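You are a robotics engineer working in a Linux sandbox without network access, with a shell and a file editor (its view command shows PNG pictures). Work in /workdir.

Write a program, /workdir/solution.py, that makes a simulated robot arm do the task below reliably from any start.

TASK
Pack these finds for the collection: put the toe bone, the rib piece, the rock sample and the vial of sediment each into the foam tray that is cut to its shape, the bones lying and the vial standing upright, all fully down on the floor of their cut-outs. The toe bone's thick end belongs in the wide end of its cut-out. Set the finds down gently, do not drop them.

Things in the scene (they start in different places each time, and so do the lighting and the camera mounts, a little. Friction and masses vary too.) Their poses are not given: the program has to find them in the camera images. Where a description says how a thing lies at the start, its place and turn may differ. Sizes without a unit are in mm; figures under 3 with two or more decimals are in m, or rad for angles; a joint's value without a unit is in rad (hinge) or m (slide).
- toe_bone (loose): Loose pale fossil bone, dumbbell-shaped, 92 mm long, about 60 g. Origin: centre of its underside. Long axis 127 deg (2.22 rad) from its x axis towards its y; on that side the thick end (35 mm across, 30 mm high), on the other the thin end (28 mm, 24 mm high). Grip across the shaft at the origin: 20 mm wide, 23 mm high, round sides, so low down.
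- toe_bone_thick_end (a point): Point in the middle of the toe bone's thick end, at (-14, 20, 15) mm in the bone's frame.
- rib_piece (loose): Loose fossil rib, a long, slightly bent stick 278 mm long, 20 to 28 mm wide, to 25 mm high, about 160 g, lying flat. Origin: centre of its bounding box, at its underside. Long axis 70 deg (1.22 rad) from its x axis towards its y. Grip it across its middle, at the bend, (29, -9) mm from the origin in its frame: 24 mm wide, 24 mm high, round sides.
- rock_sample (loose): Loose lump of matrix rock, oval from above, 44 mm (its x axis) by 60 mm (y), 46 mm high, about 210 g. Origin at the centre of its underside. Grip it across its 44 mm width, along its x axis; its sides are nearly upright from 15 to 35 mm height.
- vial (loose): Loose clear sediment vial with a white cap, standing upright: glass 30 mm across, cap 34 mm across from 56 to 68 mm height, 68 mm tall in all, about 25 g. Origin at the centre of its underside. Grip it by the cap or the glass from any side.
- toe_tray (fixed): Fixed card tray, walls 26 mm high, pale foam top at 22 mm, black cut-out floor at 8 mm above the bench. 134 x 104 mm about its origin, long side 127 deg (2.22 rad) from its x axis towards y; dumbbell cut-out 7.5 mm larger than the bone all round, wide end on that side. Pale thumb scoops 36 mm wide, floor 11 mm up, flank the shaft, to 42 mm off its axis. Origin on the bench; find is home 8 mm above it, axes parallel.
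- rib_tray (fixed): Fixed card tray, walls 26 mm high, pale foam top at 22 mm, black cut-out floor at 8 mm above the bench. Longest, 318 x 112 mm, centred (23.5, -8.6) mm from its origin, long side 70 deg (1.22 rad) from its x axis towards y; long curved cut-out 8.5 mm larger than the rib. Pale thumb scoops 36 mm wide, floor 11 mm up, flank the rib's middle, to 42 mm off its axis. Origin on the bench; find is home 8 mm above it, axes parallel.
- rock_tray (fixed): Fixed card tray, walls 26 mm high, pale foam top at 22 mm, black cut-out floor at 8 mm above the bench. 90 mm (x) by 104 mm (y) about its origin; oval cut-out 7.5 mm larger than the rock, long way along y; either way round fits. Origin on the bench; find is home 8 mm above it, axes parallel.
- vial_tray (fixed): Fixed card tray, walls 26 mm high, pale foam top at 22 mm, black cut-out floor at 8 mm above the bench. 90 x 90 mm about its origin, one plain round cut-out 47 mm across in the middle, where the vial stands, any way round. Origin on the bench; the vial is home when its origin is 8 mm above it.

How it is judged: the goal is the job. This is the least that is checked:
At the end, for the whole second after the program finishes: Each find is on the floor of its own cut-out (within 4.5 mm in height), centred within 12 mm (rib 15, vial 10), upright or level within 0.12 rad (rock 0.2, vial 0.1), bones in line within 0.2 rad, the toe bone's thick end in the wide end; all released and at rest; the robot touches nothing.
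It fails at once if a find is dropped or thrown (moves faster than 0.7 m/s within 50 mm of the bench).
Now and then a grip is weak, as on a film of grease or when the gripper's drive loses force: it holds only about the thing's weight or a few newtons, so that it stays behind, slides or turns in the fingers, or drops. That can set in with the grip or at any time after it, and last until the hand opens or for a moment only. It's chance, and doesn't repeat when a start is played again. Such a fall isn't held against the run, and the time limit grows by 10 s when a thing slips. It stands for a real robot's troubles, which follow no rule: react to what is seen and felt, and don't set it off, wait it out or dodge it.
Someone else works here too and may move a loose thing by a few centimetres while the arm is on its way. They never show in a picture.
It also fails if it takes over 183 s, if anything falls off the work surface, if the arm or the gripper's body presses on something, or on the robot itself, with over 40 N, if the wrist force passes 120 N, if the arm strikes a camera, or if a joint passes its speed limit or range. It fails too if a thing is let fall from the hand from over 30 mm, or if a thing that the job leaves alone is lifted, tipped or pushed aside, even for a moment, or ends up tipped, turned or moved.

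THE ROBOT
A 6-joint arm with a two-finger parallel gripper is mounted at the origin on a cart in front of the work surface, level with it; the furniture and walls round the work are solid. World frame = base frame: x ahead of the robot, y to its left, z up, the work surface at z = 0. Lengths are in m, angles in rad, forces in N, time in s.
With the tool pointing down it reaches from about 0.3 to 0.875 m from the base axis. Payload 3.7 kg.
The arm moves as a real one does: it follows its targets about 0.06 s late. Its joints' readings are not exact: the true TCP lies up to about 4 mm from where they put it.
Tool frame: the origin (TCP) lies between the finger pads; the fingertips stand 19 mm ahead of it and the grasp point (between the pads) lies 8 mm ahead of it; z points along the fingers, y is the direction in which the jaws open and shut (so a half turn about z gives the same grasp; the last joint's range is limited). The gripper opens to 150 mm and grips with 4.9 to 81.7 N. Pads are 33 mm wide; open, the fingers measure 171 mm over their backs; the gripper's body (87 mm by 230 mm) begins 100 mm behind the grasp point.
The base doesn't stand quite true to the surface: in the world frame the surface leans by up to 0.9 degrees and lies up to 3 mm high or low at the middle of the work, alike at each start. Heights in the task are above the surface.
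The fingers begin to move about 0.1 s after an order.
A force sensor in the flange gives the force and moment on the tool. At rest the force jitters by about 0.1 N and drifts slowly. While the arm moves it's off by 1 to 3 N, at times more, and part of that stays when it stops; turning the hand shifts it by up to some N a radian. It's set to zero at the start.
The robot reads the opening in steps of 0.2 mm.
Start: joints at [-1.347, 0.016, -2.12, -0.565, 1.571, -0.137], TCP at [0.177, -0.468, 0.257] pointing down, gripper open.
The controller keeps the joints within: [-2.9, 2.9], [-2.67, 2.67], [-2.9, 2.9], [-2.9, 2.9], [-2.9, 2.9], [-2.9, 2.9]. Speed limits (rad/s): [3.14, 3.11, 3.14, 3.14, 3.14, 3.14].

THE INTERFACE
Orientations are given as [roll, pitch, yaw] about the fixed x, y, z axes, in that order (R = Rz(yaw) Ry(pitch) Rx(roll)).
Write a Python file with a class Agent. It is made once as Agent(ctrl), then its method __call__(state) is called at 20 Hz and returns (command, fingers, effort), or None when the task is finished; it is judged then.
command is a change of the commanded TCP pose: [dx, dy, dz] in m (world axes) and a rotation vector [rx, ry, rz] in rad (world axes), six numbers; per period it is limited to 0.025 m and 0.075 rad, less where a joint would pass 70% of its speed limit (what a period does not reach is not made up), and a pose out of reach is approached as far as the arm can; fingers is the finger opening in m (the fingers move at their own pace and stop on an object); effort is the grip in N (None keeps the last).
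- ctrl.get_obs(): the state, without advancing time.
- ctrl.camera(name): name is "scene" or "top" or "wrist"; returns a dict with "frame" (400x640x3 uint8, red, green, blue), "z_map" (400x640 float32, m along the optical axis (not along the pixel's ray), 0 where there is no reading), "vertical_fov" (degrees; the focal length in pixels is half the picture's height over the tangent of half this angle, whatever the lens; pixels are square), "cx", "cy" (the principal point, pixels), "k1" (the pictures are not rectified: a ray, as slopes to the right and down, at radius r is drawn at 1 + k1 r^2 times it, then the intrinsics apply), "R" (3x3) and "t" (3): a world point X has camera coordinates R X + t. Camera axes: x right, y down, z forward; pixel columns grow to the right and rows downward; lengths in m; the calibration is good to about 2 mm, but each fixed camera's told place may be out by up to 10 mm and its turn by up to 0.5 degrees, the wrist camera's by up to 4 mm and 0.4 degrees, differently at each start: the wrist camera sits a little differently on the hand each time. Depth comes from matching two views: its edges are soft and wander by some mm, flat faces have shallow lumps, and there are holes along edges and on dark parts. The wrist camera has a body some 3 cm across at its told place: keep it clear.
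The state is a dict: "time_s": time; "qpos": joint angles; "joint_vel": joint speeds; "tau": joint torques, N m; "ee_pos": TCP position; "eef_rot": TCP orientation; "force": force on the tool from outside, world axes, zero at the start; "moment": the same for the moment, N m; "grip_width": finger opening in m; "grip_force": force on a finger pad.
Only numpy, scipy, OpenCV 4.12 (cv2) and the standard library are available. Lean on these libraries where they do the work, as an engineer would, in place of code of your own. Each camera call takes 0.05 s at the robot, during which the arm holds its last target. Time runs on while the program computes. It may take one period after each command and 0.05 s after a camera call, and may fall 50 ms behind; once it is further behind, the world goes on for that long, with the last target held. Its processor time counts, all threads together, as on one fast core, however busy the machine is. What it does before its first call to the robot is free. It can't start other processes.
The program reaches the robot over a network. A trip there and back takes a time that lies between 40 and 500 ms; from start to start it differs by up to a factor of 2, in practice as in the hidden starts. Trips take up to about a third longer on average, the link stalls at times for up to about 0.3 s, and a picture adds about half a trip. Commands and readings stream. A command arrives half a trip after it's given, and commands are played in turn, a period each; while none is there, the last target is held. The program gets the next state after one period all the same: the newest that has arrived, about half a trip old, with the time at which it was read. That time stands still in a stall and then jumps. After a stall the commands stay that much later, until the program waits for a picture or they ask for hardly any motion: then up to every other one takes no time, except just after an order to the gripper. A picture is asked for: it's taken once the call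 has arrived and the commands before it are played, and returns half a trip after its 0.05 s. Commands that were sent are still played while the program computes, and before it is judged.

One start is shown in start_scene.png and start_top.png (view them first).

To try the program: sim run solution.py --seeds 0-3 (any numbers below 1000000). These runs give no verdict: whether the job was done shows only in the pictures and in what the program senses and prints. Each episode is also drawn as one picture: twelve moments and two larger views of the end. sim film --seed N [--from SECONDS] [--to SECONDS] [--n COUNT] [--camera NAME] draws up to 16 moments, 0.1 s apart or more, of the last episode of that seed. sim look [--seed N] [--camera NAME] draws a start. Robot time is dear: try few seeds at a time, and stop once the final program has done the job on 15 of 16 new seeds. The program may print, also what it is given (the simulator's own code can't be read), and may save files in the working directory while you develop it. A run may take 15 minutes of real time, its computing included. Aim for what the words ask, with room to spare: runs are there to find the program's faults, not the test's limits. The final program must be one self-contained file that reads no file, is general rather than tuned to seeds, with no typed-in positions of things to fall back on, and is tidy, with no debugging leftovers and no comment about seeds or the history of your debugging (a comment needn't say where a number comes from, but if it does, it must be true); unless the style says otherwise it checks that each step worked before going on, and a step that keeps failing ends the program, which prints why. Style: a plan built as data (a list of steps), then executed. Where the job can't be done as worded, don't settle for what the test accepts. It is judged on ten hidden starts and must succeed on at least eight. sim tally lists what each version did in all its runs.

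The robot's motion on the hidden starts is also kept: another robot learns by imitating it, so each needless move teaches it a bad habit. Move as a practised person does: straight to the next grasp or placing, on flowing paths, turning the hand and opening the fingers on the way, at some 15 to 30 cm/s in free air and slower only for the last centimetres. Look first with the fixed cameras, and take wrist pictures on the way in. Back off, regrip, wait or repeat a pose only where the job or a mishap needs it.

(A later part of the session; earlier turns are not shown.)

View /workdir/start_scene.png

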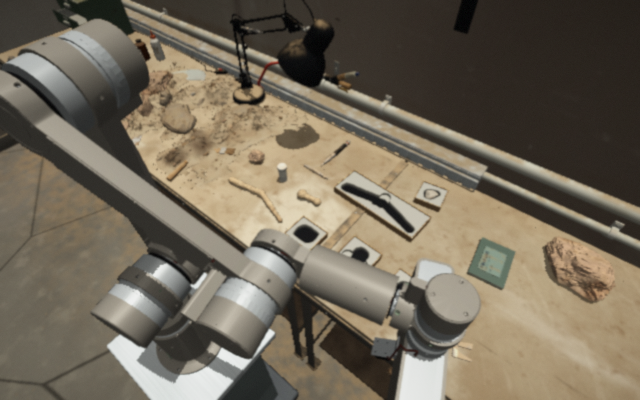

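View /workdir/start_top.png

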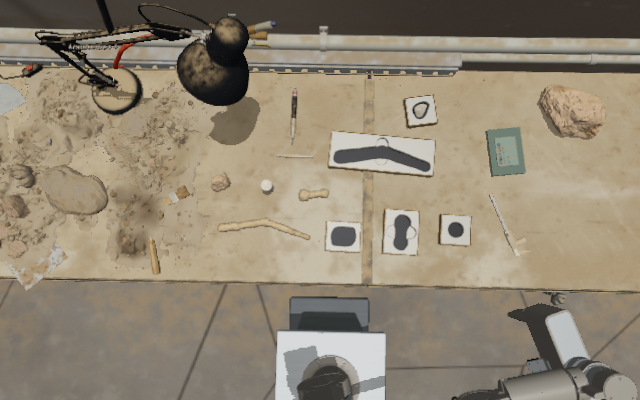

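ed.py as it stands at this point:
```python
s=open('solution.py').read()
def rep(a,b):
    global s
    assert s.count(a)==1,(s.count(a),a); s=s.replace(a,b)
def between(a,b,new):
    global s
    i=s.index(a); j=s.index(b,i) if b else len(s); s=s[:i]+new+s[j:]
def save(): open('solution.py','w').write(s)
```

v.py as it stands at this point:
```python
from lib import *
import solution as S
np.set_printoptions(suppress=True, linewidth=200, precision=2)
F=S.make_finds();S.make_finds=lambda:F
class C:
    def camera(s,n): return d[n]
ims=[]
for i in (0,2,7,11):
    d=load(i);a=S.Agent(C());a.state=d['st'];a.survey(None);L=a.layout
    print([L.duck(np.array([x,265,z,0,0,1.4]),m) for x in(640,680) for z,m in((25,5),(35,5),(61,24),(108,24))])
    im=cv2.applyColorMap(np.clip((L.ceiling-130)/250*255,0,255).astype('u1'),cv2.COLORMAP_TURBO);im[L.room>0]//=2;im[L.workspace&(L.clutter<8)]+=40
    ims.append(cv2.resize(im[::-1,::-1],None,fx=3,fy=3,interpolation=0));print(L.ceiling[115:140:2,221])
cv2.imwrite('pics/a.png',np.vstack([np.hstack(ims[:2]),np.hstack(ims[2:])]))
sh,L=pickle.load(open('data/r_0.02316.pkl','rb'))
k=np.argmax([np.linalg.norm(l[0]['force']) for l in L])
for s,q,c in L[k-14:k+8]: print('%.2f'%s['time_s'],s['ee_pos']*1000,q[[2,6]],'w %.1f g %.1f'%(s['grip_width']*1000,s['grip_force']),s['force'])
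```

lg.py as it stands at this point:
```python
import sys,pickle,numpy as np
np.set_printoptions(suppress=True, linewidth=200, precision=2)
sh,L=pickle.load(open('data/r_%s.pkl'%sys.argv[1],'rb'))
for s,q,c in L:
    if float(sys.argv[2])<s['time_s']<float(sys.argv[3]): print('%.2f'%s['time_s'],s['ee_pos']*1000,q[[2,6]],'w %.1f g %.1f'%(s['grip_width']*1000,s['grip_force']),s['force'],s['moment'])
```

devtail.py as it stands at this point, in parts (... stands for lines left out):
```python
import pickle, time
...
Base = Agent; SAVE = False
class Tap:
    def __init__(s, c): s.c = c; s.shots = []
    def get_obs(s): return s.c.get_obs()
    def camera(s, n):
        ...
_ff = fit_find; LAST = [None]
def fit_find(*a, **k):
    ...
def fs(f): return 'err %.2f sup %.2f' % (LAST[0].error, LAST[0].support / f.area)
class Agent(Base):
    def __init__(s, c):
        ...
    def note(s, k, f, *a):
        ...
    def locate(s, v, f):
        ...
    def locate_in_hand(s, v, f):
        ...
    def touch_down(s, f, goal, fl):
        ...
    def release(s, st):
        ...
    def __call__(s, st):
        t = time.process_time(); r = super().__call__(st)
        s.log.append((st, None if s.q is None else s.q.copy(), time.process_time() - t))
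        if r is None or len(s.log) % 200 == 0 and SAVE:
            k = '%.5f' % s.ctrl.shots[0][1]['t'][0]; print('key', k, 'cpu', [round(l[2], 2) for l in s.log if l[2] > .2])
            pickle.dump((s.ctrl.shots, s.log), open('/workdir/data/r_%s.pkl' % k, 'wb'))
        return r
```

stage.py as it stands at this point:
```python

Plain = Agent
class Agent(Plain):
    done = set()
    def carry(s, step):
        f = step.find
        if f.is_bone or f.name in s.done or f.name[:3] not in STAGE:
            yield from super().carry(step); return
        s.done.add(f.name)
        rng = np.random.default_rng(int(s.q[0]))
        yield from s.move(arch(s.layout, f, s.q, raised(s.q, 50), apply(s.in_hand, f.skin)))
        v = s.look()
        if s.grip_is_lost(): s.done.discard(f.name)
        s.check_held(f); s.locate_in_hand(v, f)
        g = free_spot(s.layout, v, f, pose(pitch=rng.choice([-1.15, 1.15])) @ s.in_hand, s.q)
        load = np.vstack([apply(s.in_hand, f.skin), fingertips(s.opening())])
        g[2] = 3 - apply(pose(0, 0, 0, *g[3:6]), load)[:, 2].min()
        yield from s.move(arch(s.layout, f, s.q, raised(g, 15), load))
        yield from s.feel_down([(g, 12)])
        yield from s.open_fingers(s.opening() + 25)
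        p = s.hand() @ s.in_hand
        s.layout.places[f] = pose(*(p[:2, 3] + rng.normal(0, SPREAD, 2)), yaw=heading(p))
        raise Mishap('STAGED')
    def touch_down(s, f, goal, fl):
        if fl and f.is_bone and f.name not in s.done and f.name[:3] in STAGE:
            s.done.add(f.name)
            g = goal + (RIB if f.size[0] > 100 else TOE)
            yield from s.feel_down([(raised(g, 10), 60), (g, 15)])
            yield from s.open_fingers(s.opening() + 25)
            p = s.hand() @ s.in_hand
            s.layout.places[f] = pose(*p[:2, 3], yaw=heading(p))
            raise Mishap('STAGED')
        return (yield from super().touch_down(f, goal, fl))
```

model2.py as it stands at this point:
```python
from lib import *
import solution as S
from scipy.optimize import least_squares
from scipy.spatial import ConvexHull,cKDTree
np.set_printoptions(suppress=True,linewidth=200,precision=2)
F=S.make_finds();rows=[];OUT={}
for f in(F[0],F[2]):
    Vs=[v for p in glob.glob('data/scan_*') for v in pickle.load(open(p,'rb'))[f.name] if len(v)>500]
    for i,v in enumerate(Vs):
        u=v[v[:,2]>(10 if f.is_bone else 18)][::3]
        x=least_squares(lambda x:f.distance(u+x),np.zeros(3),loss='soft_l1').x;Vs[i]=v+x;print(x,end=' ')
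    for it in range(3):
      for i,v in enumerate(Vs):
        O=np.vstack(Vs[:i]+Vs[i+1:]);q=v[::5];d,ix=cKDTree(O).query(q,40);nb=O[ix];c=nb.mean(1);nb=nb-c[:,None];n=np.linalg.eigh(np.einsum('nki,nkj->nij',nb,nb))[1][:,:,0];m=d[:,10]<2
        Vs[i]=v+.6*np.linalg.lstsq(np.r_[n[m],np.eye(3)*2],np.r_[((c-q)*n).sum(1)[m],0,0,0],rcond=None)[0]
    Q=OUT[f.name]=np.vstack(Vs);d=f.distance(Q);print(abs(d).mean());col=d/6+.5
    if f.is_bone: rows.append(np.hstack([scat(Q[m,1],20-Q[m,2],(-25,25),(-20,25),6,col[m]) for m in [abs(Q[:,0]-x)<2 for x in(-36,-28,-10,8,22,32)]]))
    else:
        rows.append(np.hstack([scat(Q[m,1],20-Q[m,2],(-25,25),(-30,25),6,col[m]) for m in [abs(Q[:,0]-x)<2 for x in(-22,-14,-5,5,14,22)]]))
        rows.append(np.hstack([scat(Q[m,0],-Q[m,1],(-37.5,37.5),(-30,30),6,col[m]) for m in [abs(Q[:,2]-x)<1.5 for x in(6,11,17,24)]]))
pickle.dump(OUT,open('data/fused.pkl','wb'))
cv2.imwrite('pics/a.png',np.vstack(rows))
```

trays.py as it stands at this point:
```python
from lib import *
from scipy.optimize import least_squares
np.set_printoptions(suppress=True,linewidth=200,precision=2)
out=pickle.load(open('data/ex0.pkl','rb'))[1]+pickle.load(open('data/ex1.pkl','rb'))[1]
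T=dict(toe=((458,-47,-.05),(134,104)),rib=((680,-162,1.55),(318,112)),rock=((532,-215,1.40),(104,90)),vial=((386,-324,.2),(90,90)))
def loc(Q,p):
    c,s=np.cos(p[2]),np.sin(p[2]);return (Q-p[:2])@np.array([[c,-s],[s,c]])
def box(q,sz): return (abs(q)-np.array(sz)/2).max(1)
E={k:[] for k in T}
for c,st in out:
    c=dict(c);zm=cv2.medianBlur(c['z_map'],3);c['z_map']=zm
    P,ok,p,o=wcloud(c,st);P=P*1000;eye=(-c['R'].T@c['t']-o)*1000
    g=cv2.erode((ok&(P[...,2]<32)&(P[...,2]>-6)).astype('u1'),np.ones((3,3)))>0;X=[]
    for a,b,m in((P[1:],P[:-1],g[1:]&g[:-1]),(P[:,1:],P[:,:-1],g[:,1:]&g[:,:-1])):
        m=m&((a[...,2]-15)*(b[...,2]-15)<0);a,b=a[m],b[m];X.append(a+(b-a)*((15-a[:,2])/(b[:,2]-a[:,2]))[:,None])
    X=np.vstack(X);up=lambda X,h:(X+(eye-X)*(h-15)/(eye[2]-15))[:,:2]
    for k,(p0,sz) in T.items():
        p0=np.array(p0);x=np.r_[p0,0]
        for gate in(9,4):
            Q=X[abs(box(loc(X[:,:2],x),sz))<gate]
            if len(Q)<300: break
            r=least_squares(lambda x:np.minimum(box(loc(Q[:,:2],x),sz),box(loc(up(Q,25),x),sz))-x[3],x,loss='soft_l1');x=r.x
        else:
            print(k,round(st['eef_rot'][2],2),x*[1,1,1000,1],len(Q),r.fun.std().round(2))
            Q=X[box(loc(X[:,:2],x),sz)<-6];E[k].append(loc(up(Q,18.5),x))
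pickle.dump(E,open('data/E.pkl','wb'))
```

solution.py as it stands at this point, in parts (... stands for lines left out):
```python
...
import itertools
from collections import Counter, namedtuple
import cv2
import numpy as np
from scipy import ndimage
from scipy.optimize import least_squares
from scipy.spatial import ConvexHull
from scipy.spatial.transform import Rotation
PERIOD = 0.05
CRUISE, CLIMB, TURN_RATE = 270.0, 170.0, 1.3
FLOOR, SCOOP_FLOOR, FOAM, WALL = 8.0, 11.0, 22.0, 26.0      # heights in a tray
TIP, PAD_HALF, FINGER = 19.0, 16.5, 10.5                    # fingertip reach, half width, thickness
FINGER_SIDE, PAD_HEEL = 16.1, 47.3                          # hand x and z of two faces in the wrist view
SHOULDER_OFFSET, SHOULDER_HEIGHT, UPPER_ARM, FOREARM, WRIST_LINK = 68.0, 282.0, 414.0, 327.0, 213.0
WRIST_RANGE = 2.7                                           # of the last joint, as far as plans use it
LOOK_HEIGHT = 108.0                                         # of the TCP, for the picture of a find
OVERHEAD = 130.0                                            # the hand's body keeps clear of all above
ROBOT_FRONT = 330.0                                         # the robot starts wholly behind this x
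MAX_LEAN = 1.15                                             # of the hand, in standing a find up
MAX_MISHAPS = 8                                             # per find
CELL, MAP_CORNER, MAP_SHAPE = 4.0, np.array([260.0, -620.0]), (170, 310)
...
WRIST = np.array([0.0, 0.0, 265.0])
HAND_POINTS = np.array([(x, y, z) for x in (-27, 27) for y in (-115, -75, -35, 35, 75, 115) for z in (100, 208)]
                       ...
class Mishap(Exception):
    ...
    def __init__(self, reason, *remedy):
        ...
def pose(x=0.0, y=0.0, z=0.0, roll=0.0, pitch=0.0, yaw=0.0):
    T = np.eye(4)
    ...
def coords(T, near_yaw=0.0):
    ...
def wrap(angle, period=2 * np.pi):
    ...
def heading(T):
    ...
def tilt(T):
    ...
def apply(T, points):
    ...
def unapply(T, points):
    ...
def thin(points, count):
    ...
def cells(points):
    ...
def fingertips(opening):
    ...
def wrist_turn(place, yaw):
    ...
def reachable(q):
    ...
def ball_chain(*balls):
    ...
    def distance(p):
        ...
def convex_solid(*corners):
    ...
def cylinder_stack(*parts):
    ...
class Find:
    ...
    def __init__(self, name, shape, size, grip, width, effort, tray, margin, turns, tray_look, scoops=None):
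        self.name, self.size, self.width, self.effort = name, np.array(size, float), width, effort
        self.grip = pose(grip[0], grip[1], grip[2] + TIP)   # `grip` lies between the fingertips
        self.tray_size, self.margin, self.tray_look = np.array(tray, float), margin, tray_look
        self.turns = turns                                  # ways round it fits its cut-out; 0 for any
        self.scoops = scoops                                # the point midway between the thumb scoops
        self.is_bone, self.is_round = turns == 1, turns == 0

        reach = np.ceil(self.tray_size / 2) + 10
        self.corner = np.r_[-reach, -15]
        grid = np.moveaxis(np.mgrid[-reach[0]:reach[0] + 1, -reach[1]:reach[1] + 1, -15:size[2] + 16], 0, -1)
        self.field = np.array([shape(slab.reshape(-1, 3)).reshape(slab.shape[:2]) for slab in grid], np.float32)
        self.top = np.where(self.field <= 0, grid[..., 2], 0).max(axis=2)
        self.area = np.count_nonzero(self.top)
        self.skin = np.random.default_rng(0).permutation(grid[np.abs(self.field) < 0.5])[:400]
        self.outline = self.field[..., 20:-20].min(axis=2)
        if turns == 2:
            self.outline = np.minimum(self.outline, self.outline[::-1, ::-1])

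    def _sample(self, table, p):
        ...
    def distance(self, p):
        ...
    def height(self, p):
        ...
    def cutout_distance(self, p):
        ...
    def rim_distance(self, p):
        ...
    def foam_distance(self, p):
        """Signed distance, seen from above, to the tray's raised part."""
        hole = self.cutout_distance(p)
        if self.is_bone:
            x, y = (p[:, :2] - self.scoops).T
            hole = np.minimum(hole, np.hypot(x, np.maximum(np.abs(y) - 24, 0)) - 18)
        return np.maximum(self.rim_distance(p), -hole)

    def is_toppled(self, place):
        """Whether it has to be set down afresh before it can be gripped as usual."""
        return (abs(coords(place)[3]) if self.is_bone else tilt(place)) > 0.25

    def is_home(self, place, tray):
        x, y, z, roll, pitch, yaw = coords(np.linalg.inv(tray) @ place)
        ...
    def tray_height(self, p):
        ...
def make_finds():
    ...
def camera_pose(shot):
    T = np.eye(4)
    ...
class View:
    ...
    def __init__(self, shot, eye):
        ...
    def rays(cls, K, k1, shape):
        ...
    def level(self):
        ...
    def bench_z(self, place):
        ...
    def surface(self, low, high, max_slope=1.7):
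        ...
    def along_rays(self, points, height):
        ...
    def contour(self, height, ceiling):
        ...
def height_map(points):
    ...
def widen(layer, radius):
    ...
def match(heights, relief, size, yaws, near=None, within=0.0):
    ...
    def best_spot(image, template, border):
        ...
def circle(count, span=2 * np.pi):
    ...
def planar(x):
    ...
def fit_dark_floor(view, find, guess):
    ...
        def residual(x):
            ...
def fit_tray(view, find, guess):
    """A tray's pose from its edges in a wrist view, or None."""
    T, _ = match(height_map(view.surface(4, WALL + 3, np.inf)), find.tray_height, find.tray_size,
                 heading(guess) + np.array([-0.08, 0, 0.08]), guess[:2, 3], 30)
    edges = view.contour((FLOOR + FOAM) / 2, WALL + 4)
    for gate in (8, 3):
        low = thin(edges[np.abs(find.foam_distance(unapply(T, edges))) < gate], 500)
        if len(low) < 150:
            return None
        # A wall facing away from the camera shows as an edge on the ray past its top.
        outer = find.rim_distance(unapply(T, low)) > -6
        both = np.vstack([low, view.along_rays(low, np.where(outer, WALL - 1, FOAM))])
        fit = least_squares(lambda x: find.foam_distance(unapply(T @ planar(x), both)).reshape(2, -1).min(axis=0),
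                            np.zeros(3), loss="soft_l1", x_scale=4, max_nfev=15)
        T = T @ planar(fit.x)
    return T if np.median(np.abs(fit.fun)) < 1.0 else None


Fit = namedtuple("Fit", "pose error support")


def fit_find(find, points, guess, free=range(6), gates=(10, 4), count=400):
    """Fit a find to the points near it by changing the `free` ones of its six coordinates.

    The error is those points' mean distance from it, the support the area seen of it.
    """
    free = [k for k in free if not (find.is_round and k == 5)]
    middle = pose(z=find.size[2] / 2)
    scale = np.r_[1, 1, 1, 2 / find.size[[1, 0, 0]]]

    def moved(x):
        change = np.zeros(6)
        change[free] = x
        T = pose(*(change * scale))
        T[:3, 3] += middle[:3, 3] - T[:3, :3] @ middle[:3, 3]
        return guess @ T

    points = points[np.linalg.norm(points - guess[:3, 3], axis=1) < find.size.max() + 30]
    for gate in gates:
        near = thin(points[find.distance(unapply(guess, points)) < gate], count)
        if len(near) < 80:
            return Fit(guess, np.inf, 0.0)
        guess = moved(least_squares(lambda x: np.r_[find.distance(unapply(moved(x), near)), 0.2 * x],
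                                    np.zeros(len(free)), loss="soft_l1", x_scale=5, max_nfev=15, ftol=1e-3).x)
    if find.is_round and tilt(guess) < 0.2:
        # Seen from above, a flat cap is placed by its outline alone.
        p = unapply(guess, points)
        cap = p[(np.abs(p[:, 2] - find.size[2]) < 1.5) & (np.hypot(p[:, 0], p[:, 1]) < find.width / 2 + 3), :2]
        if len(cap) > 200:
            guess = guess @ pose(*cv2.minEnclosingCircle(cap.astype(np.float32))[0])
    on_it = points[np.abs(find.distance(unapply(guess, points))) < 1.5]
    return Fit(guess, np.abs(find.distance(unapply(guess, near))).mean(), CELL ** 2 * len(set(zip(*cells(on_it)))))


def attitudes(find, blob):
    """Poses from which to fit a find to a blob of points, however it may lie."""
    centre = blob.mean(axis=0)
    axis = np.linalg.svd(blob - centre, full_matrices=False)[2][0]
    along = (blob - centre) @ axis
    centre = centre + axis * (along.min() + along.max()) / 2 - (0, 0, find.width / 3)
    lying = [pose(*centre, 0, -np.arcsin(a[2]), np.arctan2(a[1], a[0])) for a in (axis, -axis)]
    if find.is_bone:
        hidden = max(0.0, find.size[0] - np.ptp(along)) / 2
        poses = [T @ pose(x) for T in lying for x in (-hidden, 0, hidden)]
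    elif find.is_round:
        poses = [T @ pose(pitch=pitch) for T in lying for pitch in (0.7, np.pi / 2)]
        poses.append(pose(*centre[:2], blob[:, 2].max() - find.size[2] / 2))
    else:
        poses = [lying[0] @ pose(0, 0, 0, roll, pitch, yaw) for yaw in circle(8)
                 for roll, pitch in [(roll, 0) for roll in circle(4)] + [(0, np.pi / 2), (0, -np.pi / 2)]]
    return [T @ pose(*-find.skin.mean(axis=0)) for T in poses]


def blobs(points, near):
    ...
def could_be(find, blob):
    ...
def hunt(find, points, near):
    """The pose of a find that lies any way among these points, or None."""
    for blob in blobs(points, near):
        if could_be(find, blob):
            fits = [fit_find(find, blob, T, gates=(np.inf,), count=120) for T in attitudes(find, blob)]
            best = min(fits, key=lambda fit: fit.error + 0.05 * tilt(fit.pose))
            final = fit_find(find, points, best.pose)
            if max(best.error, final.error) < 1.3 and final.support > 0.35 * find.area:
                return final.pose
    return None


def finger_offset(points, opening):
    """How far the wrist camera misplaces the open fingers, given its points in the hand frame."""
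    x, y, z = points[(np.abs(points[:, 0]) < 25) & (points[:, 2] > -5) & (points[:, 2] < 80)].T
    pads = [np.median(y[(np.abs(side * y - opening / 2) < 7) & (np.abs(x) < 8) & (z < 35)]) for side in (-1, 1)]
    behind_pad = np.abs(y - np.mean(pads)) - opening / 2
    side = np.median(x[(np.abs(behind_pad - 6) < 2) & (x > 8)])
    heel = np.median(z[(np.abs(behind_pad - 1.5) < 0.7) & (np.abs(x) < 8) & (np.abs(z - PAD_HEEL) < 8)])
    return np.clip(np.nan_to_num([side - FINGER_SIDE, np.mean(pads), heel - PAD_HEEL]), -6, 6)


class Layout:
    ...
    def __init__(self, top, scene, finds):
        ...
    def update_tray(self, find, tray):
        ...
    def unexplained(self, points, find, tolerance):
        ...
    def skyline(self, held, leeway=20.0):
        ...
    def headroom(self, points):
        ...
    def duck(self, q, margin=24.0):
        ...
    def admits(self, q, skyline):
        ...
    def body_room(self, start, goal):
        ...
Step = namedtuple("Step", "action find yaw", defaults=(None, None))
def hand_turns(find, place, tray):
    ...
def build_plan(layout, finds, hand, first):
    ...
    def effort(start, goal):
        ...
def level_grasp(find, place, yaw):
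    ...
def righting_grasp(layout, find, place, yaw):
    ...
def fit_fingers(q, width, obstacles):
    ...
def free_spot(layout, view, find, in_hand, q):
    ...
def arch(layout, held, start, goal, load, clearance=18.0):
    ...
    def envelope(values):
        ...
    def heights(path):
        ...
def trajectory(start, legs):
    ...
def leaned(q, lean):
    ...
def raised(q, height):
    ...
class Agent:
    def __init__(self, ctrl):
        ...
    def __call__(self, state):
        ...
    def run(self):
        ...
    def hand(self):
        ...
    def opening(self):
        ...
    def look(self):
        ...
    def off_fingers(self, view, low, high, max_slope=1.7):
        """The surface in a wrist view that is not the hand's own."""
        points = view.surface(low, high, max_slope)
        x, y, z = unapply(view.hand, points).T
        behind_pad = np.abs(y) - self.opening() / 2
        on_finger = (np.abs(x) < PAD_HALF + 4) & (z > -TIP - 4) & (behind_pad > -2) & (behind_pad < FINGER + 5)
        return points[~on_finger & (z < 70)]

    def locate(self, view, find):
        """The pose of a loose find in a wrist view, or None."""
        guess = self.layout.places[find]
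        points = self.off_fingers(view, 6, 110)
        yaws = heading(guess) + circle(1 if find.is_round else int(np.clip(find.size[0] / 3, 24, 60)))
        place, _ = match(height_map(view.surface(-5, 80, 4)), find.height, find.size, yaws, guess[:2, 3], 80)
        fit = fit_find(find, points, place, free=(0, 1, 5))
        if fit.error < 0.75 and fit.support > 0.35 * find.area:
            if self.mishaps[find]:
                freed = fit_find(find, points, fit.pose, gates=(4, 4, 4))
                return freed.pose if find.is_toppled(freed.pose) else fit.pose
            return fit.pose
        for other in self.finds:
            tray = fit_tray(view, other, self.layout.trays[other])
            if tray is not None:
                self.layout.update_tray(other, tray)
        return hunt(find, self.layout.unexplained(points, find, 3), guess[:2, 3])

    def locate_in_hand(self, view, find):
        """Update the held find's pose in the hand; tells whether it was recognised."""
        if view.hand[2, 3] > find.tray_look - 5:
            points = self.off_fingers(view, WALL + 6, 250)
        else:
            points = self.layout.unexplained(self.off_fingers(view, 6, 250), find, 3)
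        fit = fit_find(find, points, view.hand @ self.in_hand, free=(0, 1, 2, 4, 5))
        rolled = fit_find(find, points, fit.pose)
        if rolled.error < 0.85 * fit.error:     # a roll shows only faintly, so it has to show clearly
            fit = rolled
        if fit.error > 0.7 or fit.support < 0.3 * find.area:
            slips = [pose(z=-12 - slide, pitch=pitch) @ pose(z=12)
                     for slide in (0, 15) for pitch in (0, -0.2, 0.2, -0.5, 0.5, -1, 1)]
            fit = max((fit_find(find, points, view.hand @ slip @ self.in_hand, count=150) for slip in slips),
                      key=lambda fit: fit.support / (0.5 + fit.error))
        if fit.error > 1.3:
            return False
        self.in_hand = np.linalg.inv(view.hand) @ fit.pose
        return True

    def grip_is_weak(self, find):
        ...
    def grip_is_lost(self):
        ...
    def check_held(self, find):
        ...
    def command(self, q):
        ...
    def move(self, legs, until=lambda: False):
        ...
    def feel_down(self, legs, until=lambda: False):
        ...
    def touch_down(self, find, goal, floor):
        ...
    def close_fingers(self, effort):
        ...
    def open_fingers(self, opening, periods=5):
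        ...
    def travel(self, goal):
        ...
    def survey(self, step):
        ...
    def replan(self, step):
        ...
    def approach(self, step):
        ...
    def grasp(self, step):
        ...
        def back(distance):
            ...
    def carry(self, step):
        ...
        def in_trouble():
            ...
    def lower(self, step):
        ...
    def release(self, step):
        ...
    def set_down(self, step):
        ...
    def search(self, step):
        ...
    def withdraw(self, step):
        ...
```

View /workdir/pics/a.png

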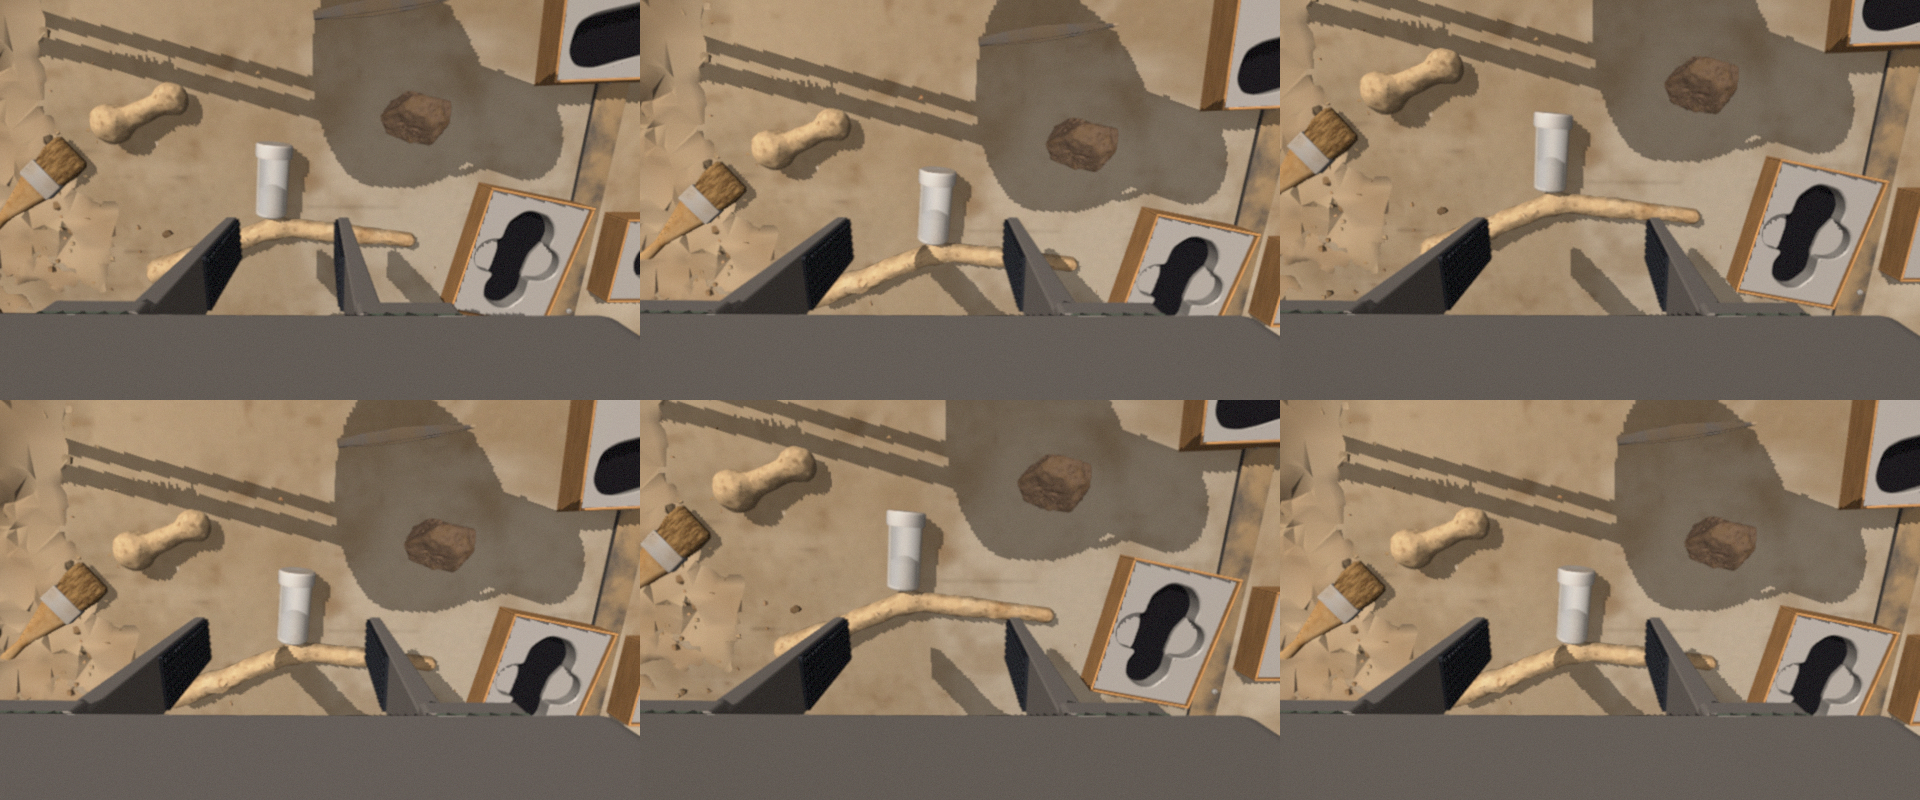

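```bash
cd /workdir; cat > e9.py <<'E'
from ed import *
import ed
rep("        self.area = np.count_nonzero(self.top)\n","")
rep("    def is_toppled(self",'''    def shadow(self, place):
        """Its area, seen from above."""
        return np.count_nonzero(self.top) if self.is_bone else ConvexHull(apply(place, self.skin)[:, :2]).volume

    def is_toppled(self''')
rep("the support the area seen of it.","the support the share of its shadow that they cover.")
rep("    return Fit(guess, np.abs(find.distance(unapply(guess, near))).mean(), CELL ** 2 * len(set(zip(*cells(on_it)))))",
"    support = CELL ** 2 * len(set(zip(*cells(on_it)))) / find.shadow(guess)\n    return Fit(guess, np.abs(find.distance(unapply(guess, near))).mean(), support)")
between("    for blob in blobs(points, near):\n        if could_be","def finger_offset",'''    found = []
    for blob in [blob for blob in blobs(points, near) if could_be(find, blob)][:3]:
        rough = [fit_find(find, blob, T, gates=(np.inf,), count=120) for T in attitudes(find, blob)]
        for start in sorted(rough, key=lambda fit: fit.error)[:4]:
            fit = fit_find(find, points, start.pose)
            plausible = fit.support > 0.42 and apply(fit.pose, find.skin)[:, 2].min() > -6
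            if plausible and start.error < 1.8 and fit.error < 1.2:
                found.append(fit)
    return min(found, key=lambda fit: fit.error + 0.05 * tilt(fit.pose)).pose if found else None


''')
between("    def locate(self","    def locate_in_hand",'''    def locate(self, view, find):
        """The pose of a loose find in a wrist view, or None."""
        layout = self.layout
        points, heights = self.off_fingers(view, 6, 110), height_map(view.surface(-5, 80, 4))
        place = fit_on_bench(find, heights, points, layout.places[find])
        if place is not None and self.mishaps[find]:
            freed = fit_find(find, points, place, gates=(4, 4, 4)).pose
            return freed if find.is_toppled(freed) else place
        if place is not None:
            return place
        for other in self.finds:
            tray = fit_tray(view, other, layout.trays[other])
            if tray is not None:
                layout.update_tray(other, tray)
        for other in set(self.finds) - self.packed - {find}:
            place = fit_on_bench(other, heights, points, layout.places[other])
            if place is not None:
                layout.places[other] = place
        return hunt(find, layout.unexplained(points, find, 3), layout.places[find][:2, 3])

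''')
rep("def attitudes(",'''def fit_on_bench(find, heights, points, guess):
    """The pose of a find that lies as usual on the bench, within some centimetres of a guess, or None."""
    yaws = heading(guess) + circle(1 if find.is_round else int(np.clip(find.size[0] / 3, 24, 60)))
    start, _ = match(heights, find.height, find.size, yaws, guess[:2, 3], 80)
    for turn in (0, np.pi):
        fit = fit_find(find, points, start @ pose(yaw=turn), free=(0, 1, 5))
        if fit.error < 0.75 and fit.support > 0.42:
            return fit.pose
    return None


def attitudes(''')
rep("fit.support < 0.3 * find.area","fit.support < 0.3")
save()
E
python3 e9.py; grep -n "area" solution.py; sed -i 's| / f.area||' devtail.py; cat > replay.py <<'E'
import pickle,numpy as np,solution as S,sys,time
np.set_printoptions(suppress=True, linewidth=200, precision=2)
sh,L=pickle.load(open('data/r_%s.pkl'%sys.argv[1],'rb'))
class C:
    i=-1
    def camera(s,n): s.i+=1;return sh[s.i][1]
    def get_obs(s): return sh[s.i][2]
c=C();a=S.Agent(c);a.state=L[0][0];a.survey(None);f=a.finds[int(sys.argv[2])]
while c.i<len(sh)-1:
    a.q[:2]=sh[c.i+1][2]['ee_pos'][:2]*1000;v=a.look()
    if a.state['time_s']>float(sys.argv[3]):
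        t=time.time();p=a.locate(v,f);print(a.state['time_s'],None if p is None else (p[:3,3],p[:3,2]),round(time.time()-t,2),a.layout.offset,[S.coords(T)[[0,1,5]] for T in a.layout.trays.values()])
E
python3 replay.py 0.00848 3 14
```

```text
196:        """Its area, seen from above."""
15.0083 (array([479.3 , 212.76,  14.56]), array([ 1.  , -0.09,  0.04])) 0.73 [10.66 -0.9 ] [array([432.7 , -32.02,  -0.2 ]), array([ 622.36, -193.51,    1.62]), array([ 458.22, -347.69,    1.43]), array([ 432.2 , -174.82,    0.  ])]
16.0917 (array([479.68, 213.03,  14.55]), array([ 0.99, -0.09,  0.04])) 0.72 [10.66 -0.9 ] [array([432.62, -32.48,  -0.2 ]), array([ 637.99, -192.42,    1.62]), array([ 458.22, -347.69,    1.43]), array([ 432.2 , -174.82,    0.  ])]
17.2417 (array([479.75, 212.67,  14.68]), array([ 1.  , -0.08,  0.04])) 0.67 [10.66 -0.9 ] [array([433.26, -32.1 ,  -0.19]), array([ 637.99, -192.42,    1.62]), array([ 458.22, -347.69,    1.43]), array([ 432.2 , -174.82,    0.  ])]
18.2833 (array([479.7 , 212.84,  14.54]), array([ 1.  , -0.09,  0.04])) 0.65 [10.66 -0.9 ] [array([432.75, -32.46,  -0.19]), array([ 623.25, -193.2 ,    1.62]), array([ 458.22, -347.69,    1.43]), array([ 432.2 , -174.82,    0.  ])]
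19.4 (array([478.73, 213.01,  14.56]), array([ 0.99, -0.09,  0.04])) 0.64 [10.66 -0.9 ] [array([432.64, -32.36,  -0.2 ]), array([ 646.13, -191.89,    1.61]), array([ 458.22, -347.69,    1.43]), array([ 432.2 , -174.82,    0.  ])]
20.5583 (array([480.02, 212.78,  14.72]), array([ 1.  , -0.08,  0.04])) 0.69 [10.66 -0.9 ] [array([433.09, -32.1 ,  -0.19]), array([ 646.13, -191.89,    1.61]), array([ 458.22, -347.69,    1.43]), array([ 432.2 , -174.82,    0.  ])]
21.7083 (array([479.6 , 212.63,  14.49]), array([ 1.  , -0.09,  0.04])) 0.7 [10.66 -0.9 ] [array([432.65, -32.38,  -0.2 ]), array([ 636.34, -192.64,    1.62]), array([ 458.22, -347.69,    1.43]), array([ 432.2 , -174.82,    0.  ])]
22.6917 (array([479.21, 212.99,  14.6 ]), array([ 0.99, -0.09,  0.04])) 0.71 [10.66 -0.9 ] [array([432.72, -32.39,  -0.2 ]), array([ 645.7 , -191.87,    1.61]), array([ 458.22, -347.69,    1.43]), array([ 432.2 , -174.82,    0.  ])]
```

```bash
cd /workdir; cat > e10.py <<'E'
from ed import *
rep('''    T, _ = match(height_map(view.surface(4, WALL + 3, np.inf)), find.tray_height, find.tray_size,
                 heading(guess) + np.array([-0.08, 0, 0.08]), guess[:2, 3], 30)
''','''    heights = height_map(view.surface(4, WALL + 3, np.inf))
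    yaws = heading(guess) + np.array([-0.08, 0, 0.08])
    T, _ = match(heights, find.tray_height, find.tray_size, yaws, guess[:2, 3], 30)
''')
rep('''    return T if np.median(np.abs(fit.fun)) < 1.0 else None
''','''    probes = np.mgrid[-0.45:0.45:15j, -0.45:0.45:15j, :1].reshape(3, -1).T * np.r_[find.tray_size, 0]
    seen = np.mean(np.abs(heights[cells(apply(T, probes))] - find.tray_height(probes)) < 4)
    return T if np.median(np.abs(fit.fun)) < 1.0 and seen > 0.25 else None
''')
save()
E
python3 e10.py; python3 replay.py 0.00848 3 14 | cut -c1-220; cat > v.py <<'E'
import pickle,glob,numpy as np,types
S=types.ModuleType('S');R=[];S.R=R
exec(open('solution.py').read().replace("    return T if np.median","    R.append((find.name,seen,np.median(np.abs(fit.fun)),len(low)))\n    return T if np.median"),S.__dict__)
F=S.make_finds();S.make_finds=lambda:F
for p in glob.glob('data/r_*'):
    sh,L=pickle.load(open(p,'rb'))
    class C:
        i=-1
        def camera(s,n): s.i+=1;return sh[s.i][1]
        def get_obs(s): return sh[s.i][2]
    c=C();a=S.Agent(c);a.state=L[0][0];a.survey(None)
    for i in range(3,len(sh)):
        st=sh[i][2];x=st['ee_pos']*1000
        for f in F:
            if sh[i][0]=='wrist' and st['grip_force']>5 and x[2]>70 and np.linalg.norm(x[:2]-a.layout.trays[f][:2,3])<12:
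                c.i=i-1;a.q[:2]=x[:2];S.fit_tray(a.look(),f,a.layout.trays[f])
for f in F: r=np.array([x[1:] for x in R if x[0]==f.name]);print(f.name,len(r),r.min(0).round(2),r.max(0).round(2))
E
python3 v.py
cat >> stage.py <<'E'
_lg = level_grasp
def level_grasp(f, place, yaw):
    if f.name[:3] == 'roc' and f.name not in Agent.done:
        b = min([heading(place) + np.pi / 2 + k * np.pi for k in range(-2, 3)], key=lambda b: abs(b - .2))
        Agent.sign = 1
        return coords(pose(*place[:2, 3], 22, 0, .45, b) @ pose(z=8), yaw), 58
    return _lg(f, place, yaw)
E
sed -i 's/rng.choice(\[-1.15, 1.15\])/(1.6 if f.turns == 2 else rng.choice([-1.15, 1.15]))/' stage.py
(cat solution.py devtail.py stage.py; echo "STAGE=('roc','via');SPREAD=20") > st.py; sim run st.py --seeds 11,9 | grep -v drawn
```

```text
15.0083 (array([479.3 , 212.76,  14.56]), array([ 1.  , -0.09,  0.04])) 0.44 [10.66 -0.9 ] [array([432.7 , -32.02,  -0.2 ]), array([ 665.24, -189.73,    1.63]), array([ 458.22, -347.69,    1.43]), array([ 432.2 , -174.82
16.0917 (array([479.68, 213.03,  14.55]), array([ 0.99, -0.09,  0.04])) 0.52 [10.66 -0.9 ] [array([432.62, -32.48,  -0.2 ]), array([ 665.24, -189.73,    1.63]), array([ 458.22, -347.69,    1.43]), array([ 432.2 , -174.82
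17.2417 (array([479.75, 212.67,  14.68]), array([ 1.  , -0.08,  0.04])) 0.51 [10.66 -0.9 ] [array([433.26, -32.1 ,  -0.19]), array([ 665.24, -189.73,    1.63]), array([ 458.22, -347.69,    1.43]), array([ 432.2 , -174.82
18.2833 (array([479.7 , 212.84,  14.54]), array([ 1.  , -0.09,  0.04])) 0.48 [10.66 -0.9 ] [array([432.75, -32.46,  -0.19]), array([ 665.24, -189.73,    1.63]), array([ 458.22, -347.69,    1.43]), array([ 432.2 , -174.82
19.4 (array([478.73, 213.01,  14.56]), array([ 0.99, -0.09,  0.04])) 0.49 [10.66 -0.9 ] [array([432.64, -32.36,  -0.2 ]), array([ 665.24, -189.73,    1.63]), array([ 458.22, -347.69,    1.43]), array([ 432.2 , -174.82,  
20.5583 (array([480.02, 212.78,  14.72]), array([ 1.  , -0.08,  0.04])) 0.49 [10.66 -0.9 ] [array([433.09, -32.1 ,  -0.19]), array([ 665.24, -189.73,    1.63]), array([ 458.22, -347.69,    1.43]), array([ 432.2 , -174.82
21.7083 (array([479.6 , 212.63,  14.49]), array([ 1.  , -0.09,  0.04])) 0.48 [10.66 -0.9 ] [array([432.65, -32.38,  -0.2 ]), array([ 665.24, -189.73,    1.63]), array([ 458.22, -347.69,    1.43]), array([ 432.2 , -174.82
22.6917 (array([479.21, 212.99,  14.6 ]), array([ 0.99, -0.09,  0.04])) 0.49 [10.66 -0.9 ] [array([432.72, -32.39,  -0.2 ]), array([ 665.24, -189.73,    1.63]), array([ 458.22, -347.69,    1.43]), array([ 432.2 , -174.82
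toe bone 14 [4.50e-01 4.50e-01 5.78e+02] [6.00e-01 6.70e-01 6.46e+02]
rib piece 13 [4.00e-01 3.40e-01 5.23e+02] [5.60e-01 7.00e-01 9.94e+02]
rock sample 11 [4.20e-01 2.80e-01 3.61e+02] [  0.48   0.49 436.  ]
vial 11 [5.60e-01 2.70e-01 3.15e+02] [  0.68   0.46 432.  ]
seed 11: ran (105.5 s, 3.23 s of it while the program computed)
  peaks (forces smoothed over 0.04 s; joint_speed as a share of its limit): {'wrist_N': 9.06, 'joint_speed': 0.6}
  printed:
      5.1 see vial err 0.50 sup 0.90 [563.26 209.16   0.     0.    -0.     0.  ] [11.26 -6.84  0.  ]
      7.6  held vial err 0.23 sup 0.97 [ 1.02  0.42 -1.79  0.    0.    0.  ] w 32.98 33.42 F 0.86
    12.1 s, carry (vial): STAGED
     15.0 see vial err 0.58 sup 0.72 [480.35 212.1   14.53  -0.02   1.53  -0.1 ] [-5.49 23.24  0.66]
    15.0 s, grasp (vial): it lies otherwise than planned
     16.1 see vial err 0.54 sup 0.78 [480.24 212.48  14.59   0.01   1.53  -0.09] [-0.1   0.38  0.02]
     19.3  held vial err inf sup 0.00 [-0.16  1.2   1.26  0.01  0.   -0.  ] w 33.64 33.64 F 14.99
     24.3  touch vial 0.65 [ 0.71 -0.11]
     26.7 see vial err 0.25 sup 0.90 [559.35 199.8    0.     0.    -0.    -0.5 ] [-0.15 -2.37  0.  ]
     30.6  held vial err 0.22 sup 1.01 [ 0.78  0.23  0.84 -0.    0.    0.  ] w 32.98 32.98 F 15.0
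     32.4  touch vial 0.81 [ 0.14 -0.26]
     33.0  HOME vial err 0.21 sup 0.97 [-1.12  0.01  8.62 -0.    0.   -0.49]
     36.2 see toe  err 0.38 sup 0.86 [576.28 332.49   0.     0.    -0.     1.99] [0.64 1.01 0.02]
     40.4  held toe  err 0.35 sup 0.87 [-0.37 -0.9   0.25  0.   -0.01 -0.03] w 23.22 23.22 F 22.87
     42.7  touch toe  0.42 [ 0.23 -0.26]
     43.4  HOME toe  err 0.38 sup 0.89 [ 2.78  0.96  8.3   0.11 -0.01  0.01]
    43.4 s, release (toe bone): it does not lie right in its cut-out
     44.5 see toe  err 0.84 sup 0.77 [437.01 -32.53   8.21   0.05  -0.    -0.19] [-0.21 -0.91 -0.  ]
     46.6 see rib  err 0.44 sup 0.71 [458.91 213.01   0.     0.    -0.     1.73] [-1.64  1.37  0.  ]
     50.8  held rib  err 0.37 sup 0.53 [ 0.92 -0.25 -0.77  0.   -0.01 -0.04] w 24.74 24.74 F 40.07
     53.0  touch rib  2.29 [0.15 0.36]
     53.6  HOME rib  err 0.37 sup 0.58 [ 0.38 -0.08  8.11  0.01 -0.   -0.  ]
     55.7 see rock err 0.39 sup 0.73 [569.39  82.03   0.     0.    -0.    -1.83] [-1.15  1.68  0.  ]
     59.9  held rock err 0.36 sup 0.46 [ 1.37  2.14  0.1  -0.    0.05  0.03] w 57.5 57.07 F 30.0
    65.4 s, carry (rock sample): STAGED
     69.1 see rock err 0.62 sup 0.69 [562.74 117.2   31.51   2.38   0.17   0.38] [-55.71  23.46   3.01]
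     73.9  held rock err 0.38 sup 0.51 [ 1.99  0.42 -1.18 -0.   -0.3  -0.06] w 54.03 54.03 F 29.88
     79.6  touch rock 0.97 [ 0.7  -0.06]
     83.3 see rock err 0.60 sup 0.81 [573.07 100.53  24.19  -1.62  -0.     2.85] [ 5.85 18.51  3.29]
     88.1  held rock err 0.39 sup 0.56 [ 2.63  0.76  1.81  0.   -0.02 -0.01] w 57.29 57.29 F 30.0
     93.1  touch rock 0.76 [ 0.5  -0.02]
     96.4 see rock err 0.32 sup 0.66 [559.12  59.97   0.     0.    -0.     2.84] [ 0.12 -1.8  -0.01]
    100.4  held rock err 0.34 sup 0.70 [ 0.15 -0.12  0.39  0.   -0.01 -0.01] w 42.53 42.53 F 29.86
    102.5  touch rock 0.59 [0.49 0.01]
    103.1  HOME rock err 0.31 sup 0.68 [ 0.17  0.53  8.25  0.01 -0.03  0.01]
    All four finds are packed.
    key 0.00848 cpu [0.96, 0.21, 0.52, 0.46, 0.4, 0.61, 0.43, 1.07, 1.22]
seed 9: ran (97.63 s, 2.76 s of it while the program computed)
  peaks (forces smoothed over 0.04 s; joint_speed as a share of its limit): {'wrist_N': 17.4, 'joint_speed': 0.58}; upsets: ['toe_bone was moved 22 mm at 4.3 s']
  printed:
      5.7 see vial err 0.43 sup 0.88 [587.44 300.74   0.     0.    -0.     0.  ] [-12.56  -7.26   0.  ]
      8.3  held vial err 0.21 sup 0.97 [ 0.78  0.2   0.44 -0.   -0.01  0.  ] w 32.98 32.98 F 15.0
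    13.0 s, carry (vial): STAGED
     16.3 see vial err 1.47 sup 0.19 [529.07 321.61  14.49  -0.     1.53   2.51] [ 7.75 -2.72  2.08]
    16.3 s, grasp (vial): it lies otherwise than planned
     17.7 see vial err inf sup 0.00 [529.2  321.6   14.33   0.02   1.52   2.53] [ 0.13 -0.01  0.03]
     21.7  held vial err 0.22 sup 0.76 [ 0.32  0.27 -0.12  0.    0.01  0.  ] w 33.64 33.64 F 15.0
     27.3  touch vial -0.2 [ 0.35 -0.03]
     29.8 see vial err 0.23 sup 0.90 [498.62 348.85   0.     0.    -0.     2.51] [ 0.88 -0.57  0.  ]
     34.7  held vial err 0.21 sup 0.99 [-0.22 -0.33  0.35  0.   -0.    0.  ] w 32.98 32.98 F 15.0
     36.9  touch vial 0.46 [0.33 0.22]
     37.6  HOME vial err 0.19 sup 0.99 [ 0.66  0.48  8.42  0.   -0.01  0.77]
     40.6 see rock err 0.34 sup 0.61 [513.04 254.37   0.     0.    -0.     2.67] [ 9.77  5.38 -0.  ]
     45.1  held rock err 0.44 sup 0.62 [ 0.47 -1.25 -1.24 -0.   -0.01  0.03] w 57.07 57.07 F 30.0
    50.2 s, carry (rock sample): STAGED
     54.1 see rock err 0.71 sup 0.82 [513.78 288.36  24.11  -1.62   0.03   3.13] [11.56  8.09  0.07]
     59.4  held rock err 0.43 sup 0.58 [-0.52  1.39  1.49  0.    0.08 -0.06] w 57.07 57.07 F 30.0
     65.0  touch rock 0.2 [0.15 0.29]
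     68.3 see rock err 0.35 sup 0.69 [524.8  245.14   0.     0.    -0.     3.05] [ 0.55 -0.7  -0.01]
     72.0  held rock err 0.35 sup 0.65 [ 0.59  0.4   0.03 -0.   -0.02  0.01] w 42.75 42.53 F 29.84
     74.1  touch rock 0.2 [ 0.06 -0.06]
     74.8  HOME rock err 0.34 sup 0.71 [ 0.26 -0.16  8.06  0.   -0.01 -0.01]
     76.9 see rib  err 0.46 sup 0.72 [427.3  256.51  -0.     0.    -0.     1.66] [-1.14 -0.64  0.  ]
     81.3  held rib  err 0.38 sup 0.54 [ 1.05 -0.81  0.05  0.   -0.   -0.04] w 24.74 24.74 F 41.93
     84.2  touch rib  -0.19 [0.07 0.3 ]
     84.9  HOME rib  err 0.37 sup 0.58 [ 0.28  0.09  8.    0.    0.   -0.01]
     87.0 see toe  err 0.41 sup 0.84 [558.4  113.07  -0.     0.    -0.    -2.6 ] [-1.05  0.12  0.01]
     91.8  held toe  err 0.38 sup 0.86 [-0.65  0.15 -0.06  0.   -0.01 -0.01] w 23.22 23.0 F 22.91
     94.5  touch toe  0.04 [-0.12 -0.38]
     95.1  HOME toe  err 0.39 sup 0.88 [ 2.37 -1.02  8.15 -0.03  0.    0.01]
    All four finds are packed.
    key 0.02540 cpu [0.94, 0.71, 0.56, 0.21, 0.25, 1.35]
2 run
```

```bash
cd /workdir; python3 lg.py 0.00848 52.2 53.7; cat > toe2.py <<'E'
import pickle,glob,numpy as np,solution as S
from scipy.optimize import least_squares
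np.set_printoptions(suppress=True, linewidth=200, precision=2)
F=S.make_finds();S.make_finds=lambda:F;f=F[0];SEE=[];HOME=[]
for p in sorted(glob.glob('data/r_*')):
    sh,L=pickle.load(open(p,'rb'))
    class C:
        i=-1
        def camera(s,n): s.i+=1;return sh[s.i][1]
        def get_obs(s): return sh[s.i][2]
    c=C();a=S.Agent(c);a.state=L[0][0];a.survey(None);picked=False
    for i in range(3,len(sh)):
        st=sh[i][2];x=st['ee_pos']*1000
        if sh[i][0]!='wrist' or st['grip_force']>.3: continue
        d=np.linalg.norm(x[:2]-a.layout.places[f][:2,3]);c.i=i-1;a.q[:2]=x[:2]
        if d<140 and not picked:
            v=a.look();P=a.off_fingers(v,6,110);T=S.fit_on_bench(f,S.height_map(v.surface(-5,80,4)),P,a.layout.places[f]);picked=d<15
            if T is not None: q=S.unapply(T,P);SEE.append((q[f.distance(q)<3],picked))
        elif np.linalg.norm(x[:2]-a.layout.trays[f][:2,3])<20:
            v=a.look();T=S.fit_tray(v,f,a.layout.trays[f])
            if T is not None: q=S.unapply(T,a.off_fingers(v,16,100));HOME.append((q[f.cutout_distance(q)<-3]-[2.5,0,8],p[7:-4],st['time_s']))
pickle.dump((SEE,HOME),open('data/toe.pkl','wb'))
E
python3 toe2.py; cat > toe3.py <<'E'
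import pickle,numpy as np,solution as S
from scipy.optimize import least_squares
np.set_printoptions(suppress=True, linewidth=200, precision=2)
SEE,HOME=pickle.load(open('data/toe.pkl','rb'));print(len(SEE))
def mk(M): return S.Find('t',S.ball_chain(*M),(92,35,30),(0,0,6),22,25,(134,104),7,1,75,(0,0))
def ev(f):
    for n,D in(('see',[s for s in SEE if s[1]]),('home',HOME)):
        r=[S.fit_find(f,s[0],np.eye(4),gates=(4,4,4)) for s in D];print(n,np.array([S.coords(x.pose)[3] for x in r]),np.mean([x.error for x in r]))
ev(S.make_finds()[0]);print([h[1:] for h in HOME])
N=np.array([(-33,-3,11.6,11),(-36,0,11.6,11),(-33,3,11.5,11),(-26,0,11.6,10.5),(-17,.7,11.6,9.3),(7,.3,13,9.5),(16,0,14,12),(25,3,14,14),(29,0,14,15),(29,-5,14,14),(24,-2,14,15)],float)
V=[S.thin(s[0],250) for s in SEE]+[S.thin(pickle.load(open('data/fused.pkl','rb'))['toe bone'],1000)];M=N
for it in range(3):
    Q=np.vstack(V)
    M=least_squares(lambda x:np.r_[S.ball_chain(*x.reshape(-1,4))(Q),(x-N.ravel())*.5,np.minimum(x[2::4]-x[3::4],0)*10],M.ravel(),loss='soft_l1',max_nfev=25).x.reshape(-1,4)
    d=S.ball_chain(*M);X=np.array([least_squares(lambda x:d(S.apply(S.pose(*x[:3],yaw=x[3]/50),v)),np.zeros(4),loss='soft_l1').x for v in V]);X-=X.mean(0)
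    V=[S.apply(S.pose(*x[:3],yaw=x[3]/50),v) for x,v in zip(X,V)]
M=M.round(1);print([tuple(m) for m in M.tolist()]);f=mk(M);ev(f);print(f.skin.min(0),f.skin.max(0))
e=np.vstack(pickle.load(open('data/E.pkl','rb'))['toe']);e=np.c_[e,0*e[:,0]];e=e[abs(e[:,0])>22]
print(least_squares(lambda x:f.cutout_distance(S.apply(S.planar(x),e))-x[3],np.zeros(4)).x)
E
python3 toe3.py
```

```text
52.24 [ 669.45 -187.59   49.13] [39.8  0. ] w 24.7 g 40.1 [-0.13  0.18 -0.94] [-0.   -0.02 -0.01]
52.29 [ 669.46 -187.62   48.53] [39.3  0. ] w 24.7 g 40.1 [-0.39 -0.03 -1.01] [-0.01 -0.03 -0.01]
52.34 [ 669.47 -187.6    48.  ] [38.8  0. ] w 24.7 g 40.1 [-0.13  0.36 -0.99] [-0.   -0.05  0.  ]
52.38 [ 669.39 -187.6    47.6 ] [38.3  0. ] w 24.7 g 40.1 [-0.61  0.21 -1.33] [ 0.02 -0.04 -0.01]
52.43 [ 669.25 -187.53   47.08] [37.8  0. ] w 24.7 g 40.1 [-0.28  0.16 -1.63] [ 0.01 -0.03  0.01]
52.48 [ 669.14 -187.51   46.64] [37.3  0. ] w 24.7 g 40.1 [-0.48  0.2  -1.78] [-0.01 -0.02  0.  ]
52.52 [ 669.08 -187.49   46.17] [36.81  0.  ] w 24.7 g 40.1 [-0.73  0.7  -1.93] [-0.   -0.02  0.01]
52.59 [ 669.08 -187.48   45.41] [36.34  0.  ] w 24.7 g 40.1 [-0.73  0.65 -1.74] [-0.01 -0.04  0.  ]
52.63 [ 669.12 -187.49   45.  ] [35.92  0.  ] w 24.7 g 40.1 [-0.47  0.42 -1.89] [ 0.01 -0.04 -0.  ]
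52.68 [ 669.13 -187.49   44.49] [35.55  0.  ] w 24.7 g 40.1 [-0.7   0.24 -1.63] [ 0.02 -0.02  0.01]
52.73 [ 669.16 -187.5    44.02] [35.26  0.  ] w 24.7 g 40.0 [-0.64 -0.04 -0.79] [0.03 0.01 0.  ]
52.79 [ 669.22 -187.53   43.49] [35.03  0.  ] w 24.7 g 40.0 [-0.86 -0.29  0.08] [0.06 0.03 0.01]
52.83 [ 669.25 -187.53   43.1 ] [34.85  0.  ] w 24.7 g 40.0 [-0.78 -0.47  0.16] [0.05 0.06 0.02]
52.89 [ 669.29 -187.55   42.59] [34.69  0.  ] w 24.7 g 40.0 [-0.8  -0.14  0.55] [0.07 0.06 0.03]
52.92 [ 669.31 -187.57   42.33] [34.54  0.  ] w 24.7 g 40.0 [-0.88 -0.1   0.6 ] [0.07 0.06 0.03]
52.97 [ 669.37 -187.59   42.07] [36.07  0.  ] w 24.7 g 40.0 [-2.34 -0.02  2.86] [0.15 0.36 0.02]
53.04 [ 669.52 -187.64   41.9 ] [36.07 31.74] w 24.7 g 40.0 [-2.45  0.72  4.95] [0.28 0.58 0.02]
53.09 [ 669.62 -187.68   41.86] [36.07 31.74] w 24.7 g 40.0 [-2.59  0.9   5.85] [0.3  0.65 0.02]
53.13 [ 669.65 -187.7    41.8 ] [36.07 31.74] w 24.7 g 40.0 [-2.65  1.09  6.64] [0.34 0.73 0.01]
53.19 [ 669.69 -187.7    41.74] [36.07 31.74] w 24.7 g 40.0 [-2.96  1.09  7.42] [0.35 0.81 0.  ]
53.24 [ 669.71 -187.71   41.75] [36.07 31.74] w 24.7 g 40.0 [-2.9   1.04  7.4 ] [0.35 0.83 0.02]
53.29 [ 669.31 -187.57   41.43] [35.41 31.74] w 25.6 g 10.0 [-0.23 -0.07 -0.46] [-0.   -0.06  0.01]
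53.58 [ 668.74 -187.53   41.35] [36.16 31.74] w 31.7 g 0.4 [-1.38 -0.6  -0.  ] [-0.21  0.13 -0.02]
53.58 [ 668.74 -187.53   41.35] [38.03 31.74] w 31.7 g 0.4 [-1.38 -0.6  -0.  ] [-0.21  0.13 -0.02]
53.58 [ 668.74 -187.53   41.35] [41.49 31.77] w 31.7 g 0.4 [-1.38 -0.6  -0.  ] [-0.21  0.13 -0.02]
24
see [ 0.03  0.01  0.13 -0.    0.01  0.02  0.    0.08  0.03  0.13  0.  ] 0.37168510265453614
home [ 0.02 -0.    0.11  0.06  0.61  0.04  0.03  0.02 -0.03  0.02  0.02 -0.02 -0.01] 0.3701519127243826
[('-0.00501', 71.5167), ('-0.01238', 41.275), ('0.00848', 43.35), ('0.00848', 44.4833), ('0.00861', 12.0), ('0.00861', 26.0583), ('0.01457', 24.65), ('0.01484', 44.1417), ('0.02073', 31.9), ('0.02189', 23.2333), ('0.02316', 40.475), ('0.02499', 40.525), ('0.02540', 95.125)]
[(-32.7, -1.4, 12.8, 10.4), (-35.5, 1.1, 11.4, 11.4), (-33.2, 3.4, 11.3, 11.3), (-26.8, 0.7, 11.0, 11.1), (-18.9, 0.5, 12.5, 8.6), (7.8, 0.5, 12.2, 10.4), (16.8, -0.5, 13.0, 12.7), (25.7, 2.0, 14.3, 14.3), (29.7, -0.4, 14.5, 14.5), (27.9, -5.1, 14.2, 14.2), (22.8, -0.3, 15.0, 14.4)]
see [-0.05 -0.01  0.02 -0.04 -0.06 -0.01 -0.    0.04 -0.02  0.03  0.01] 0.2909683236384381
home [-0.01 -0.04  0.01  0.03  0.36 -0.   -0.02 -0.02  0.   -0.04 -0.03 -0.05 -0.03] 0.2720621808642102
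[-47. -19.   0.] [44. 16. 29.]
[-0.29  0.36 -0.03 -0.28]
```

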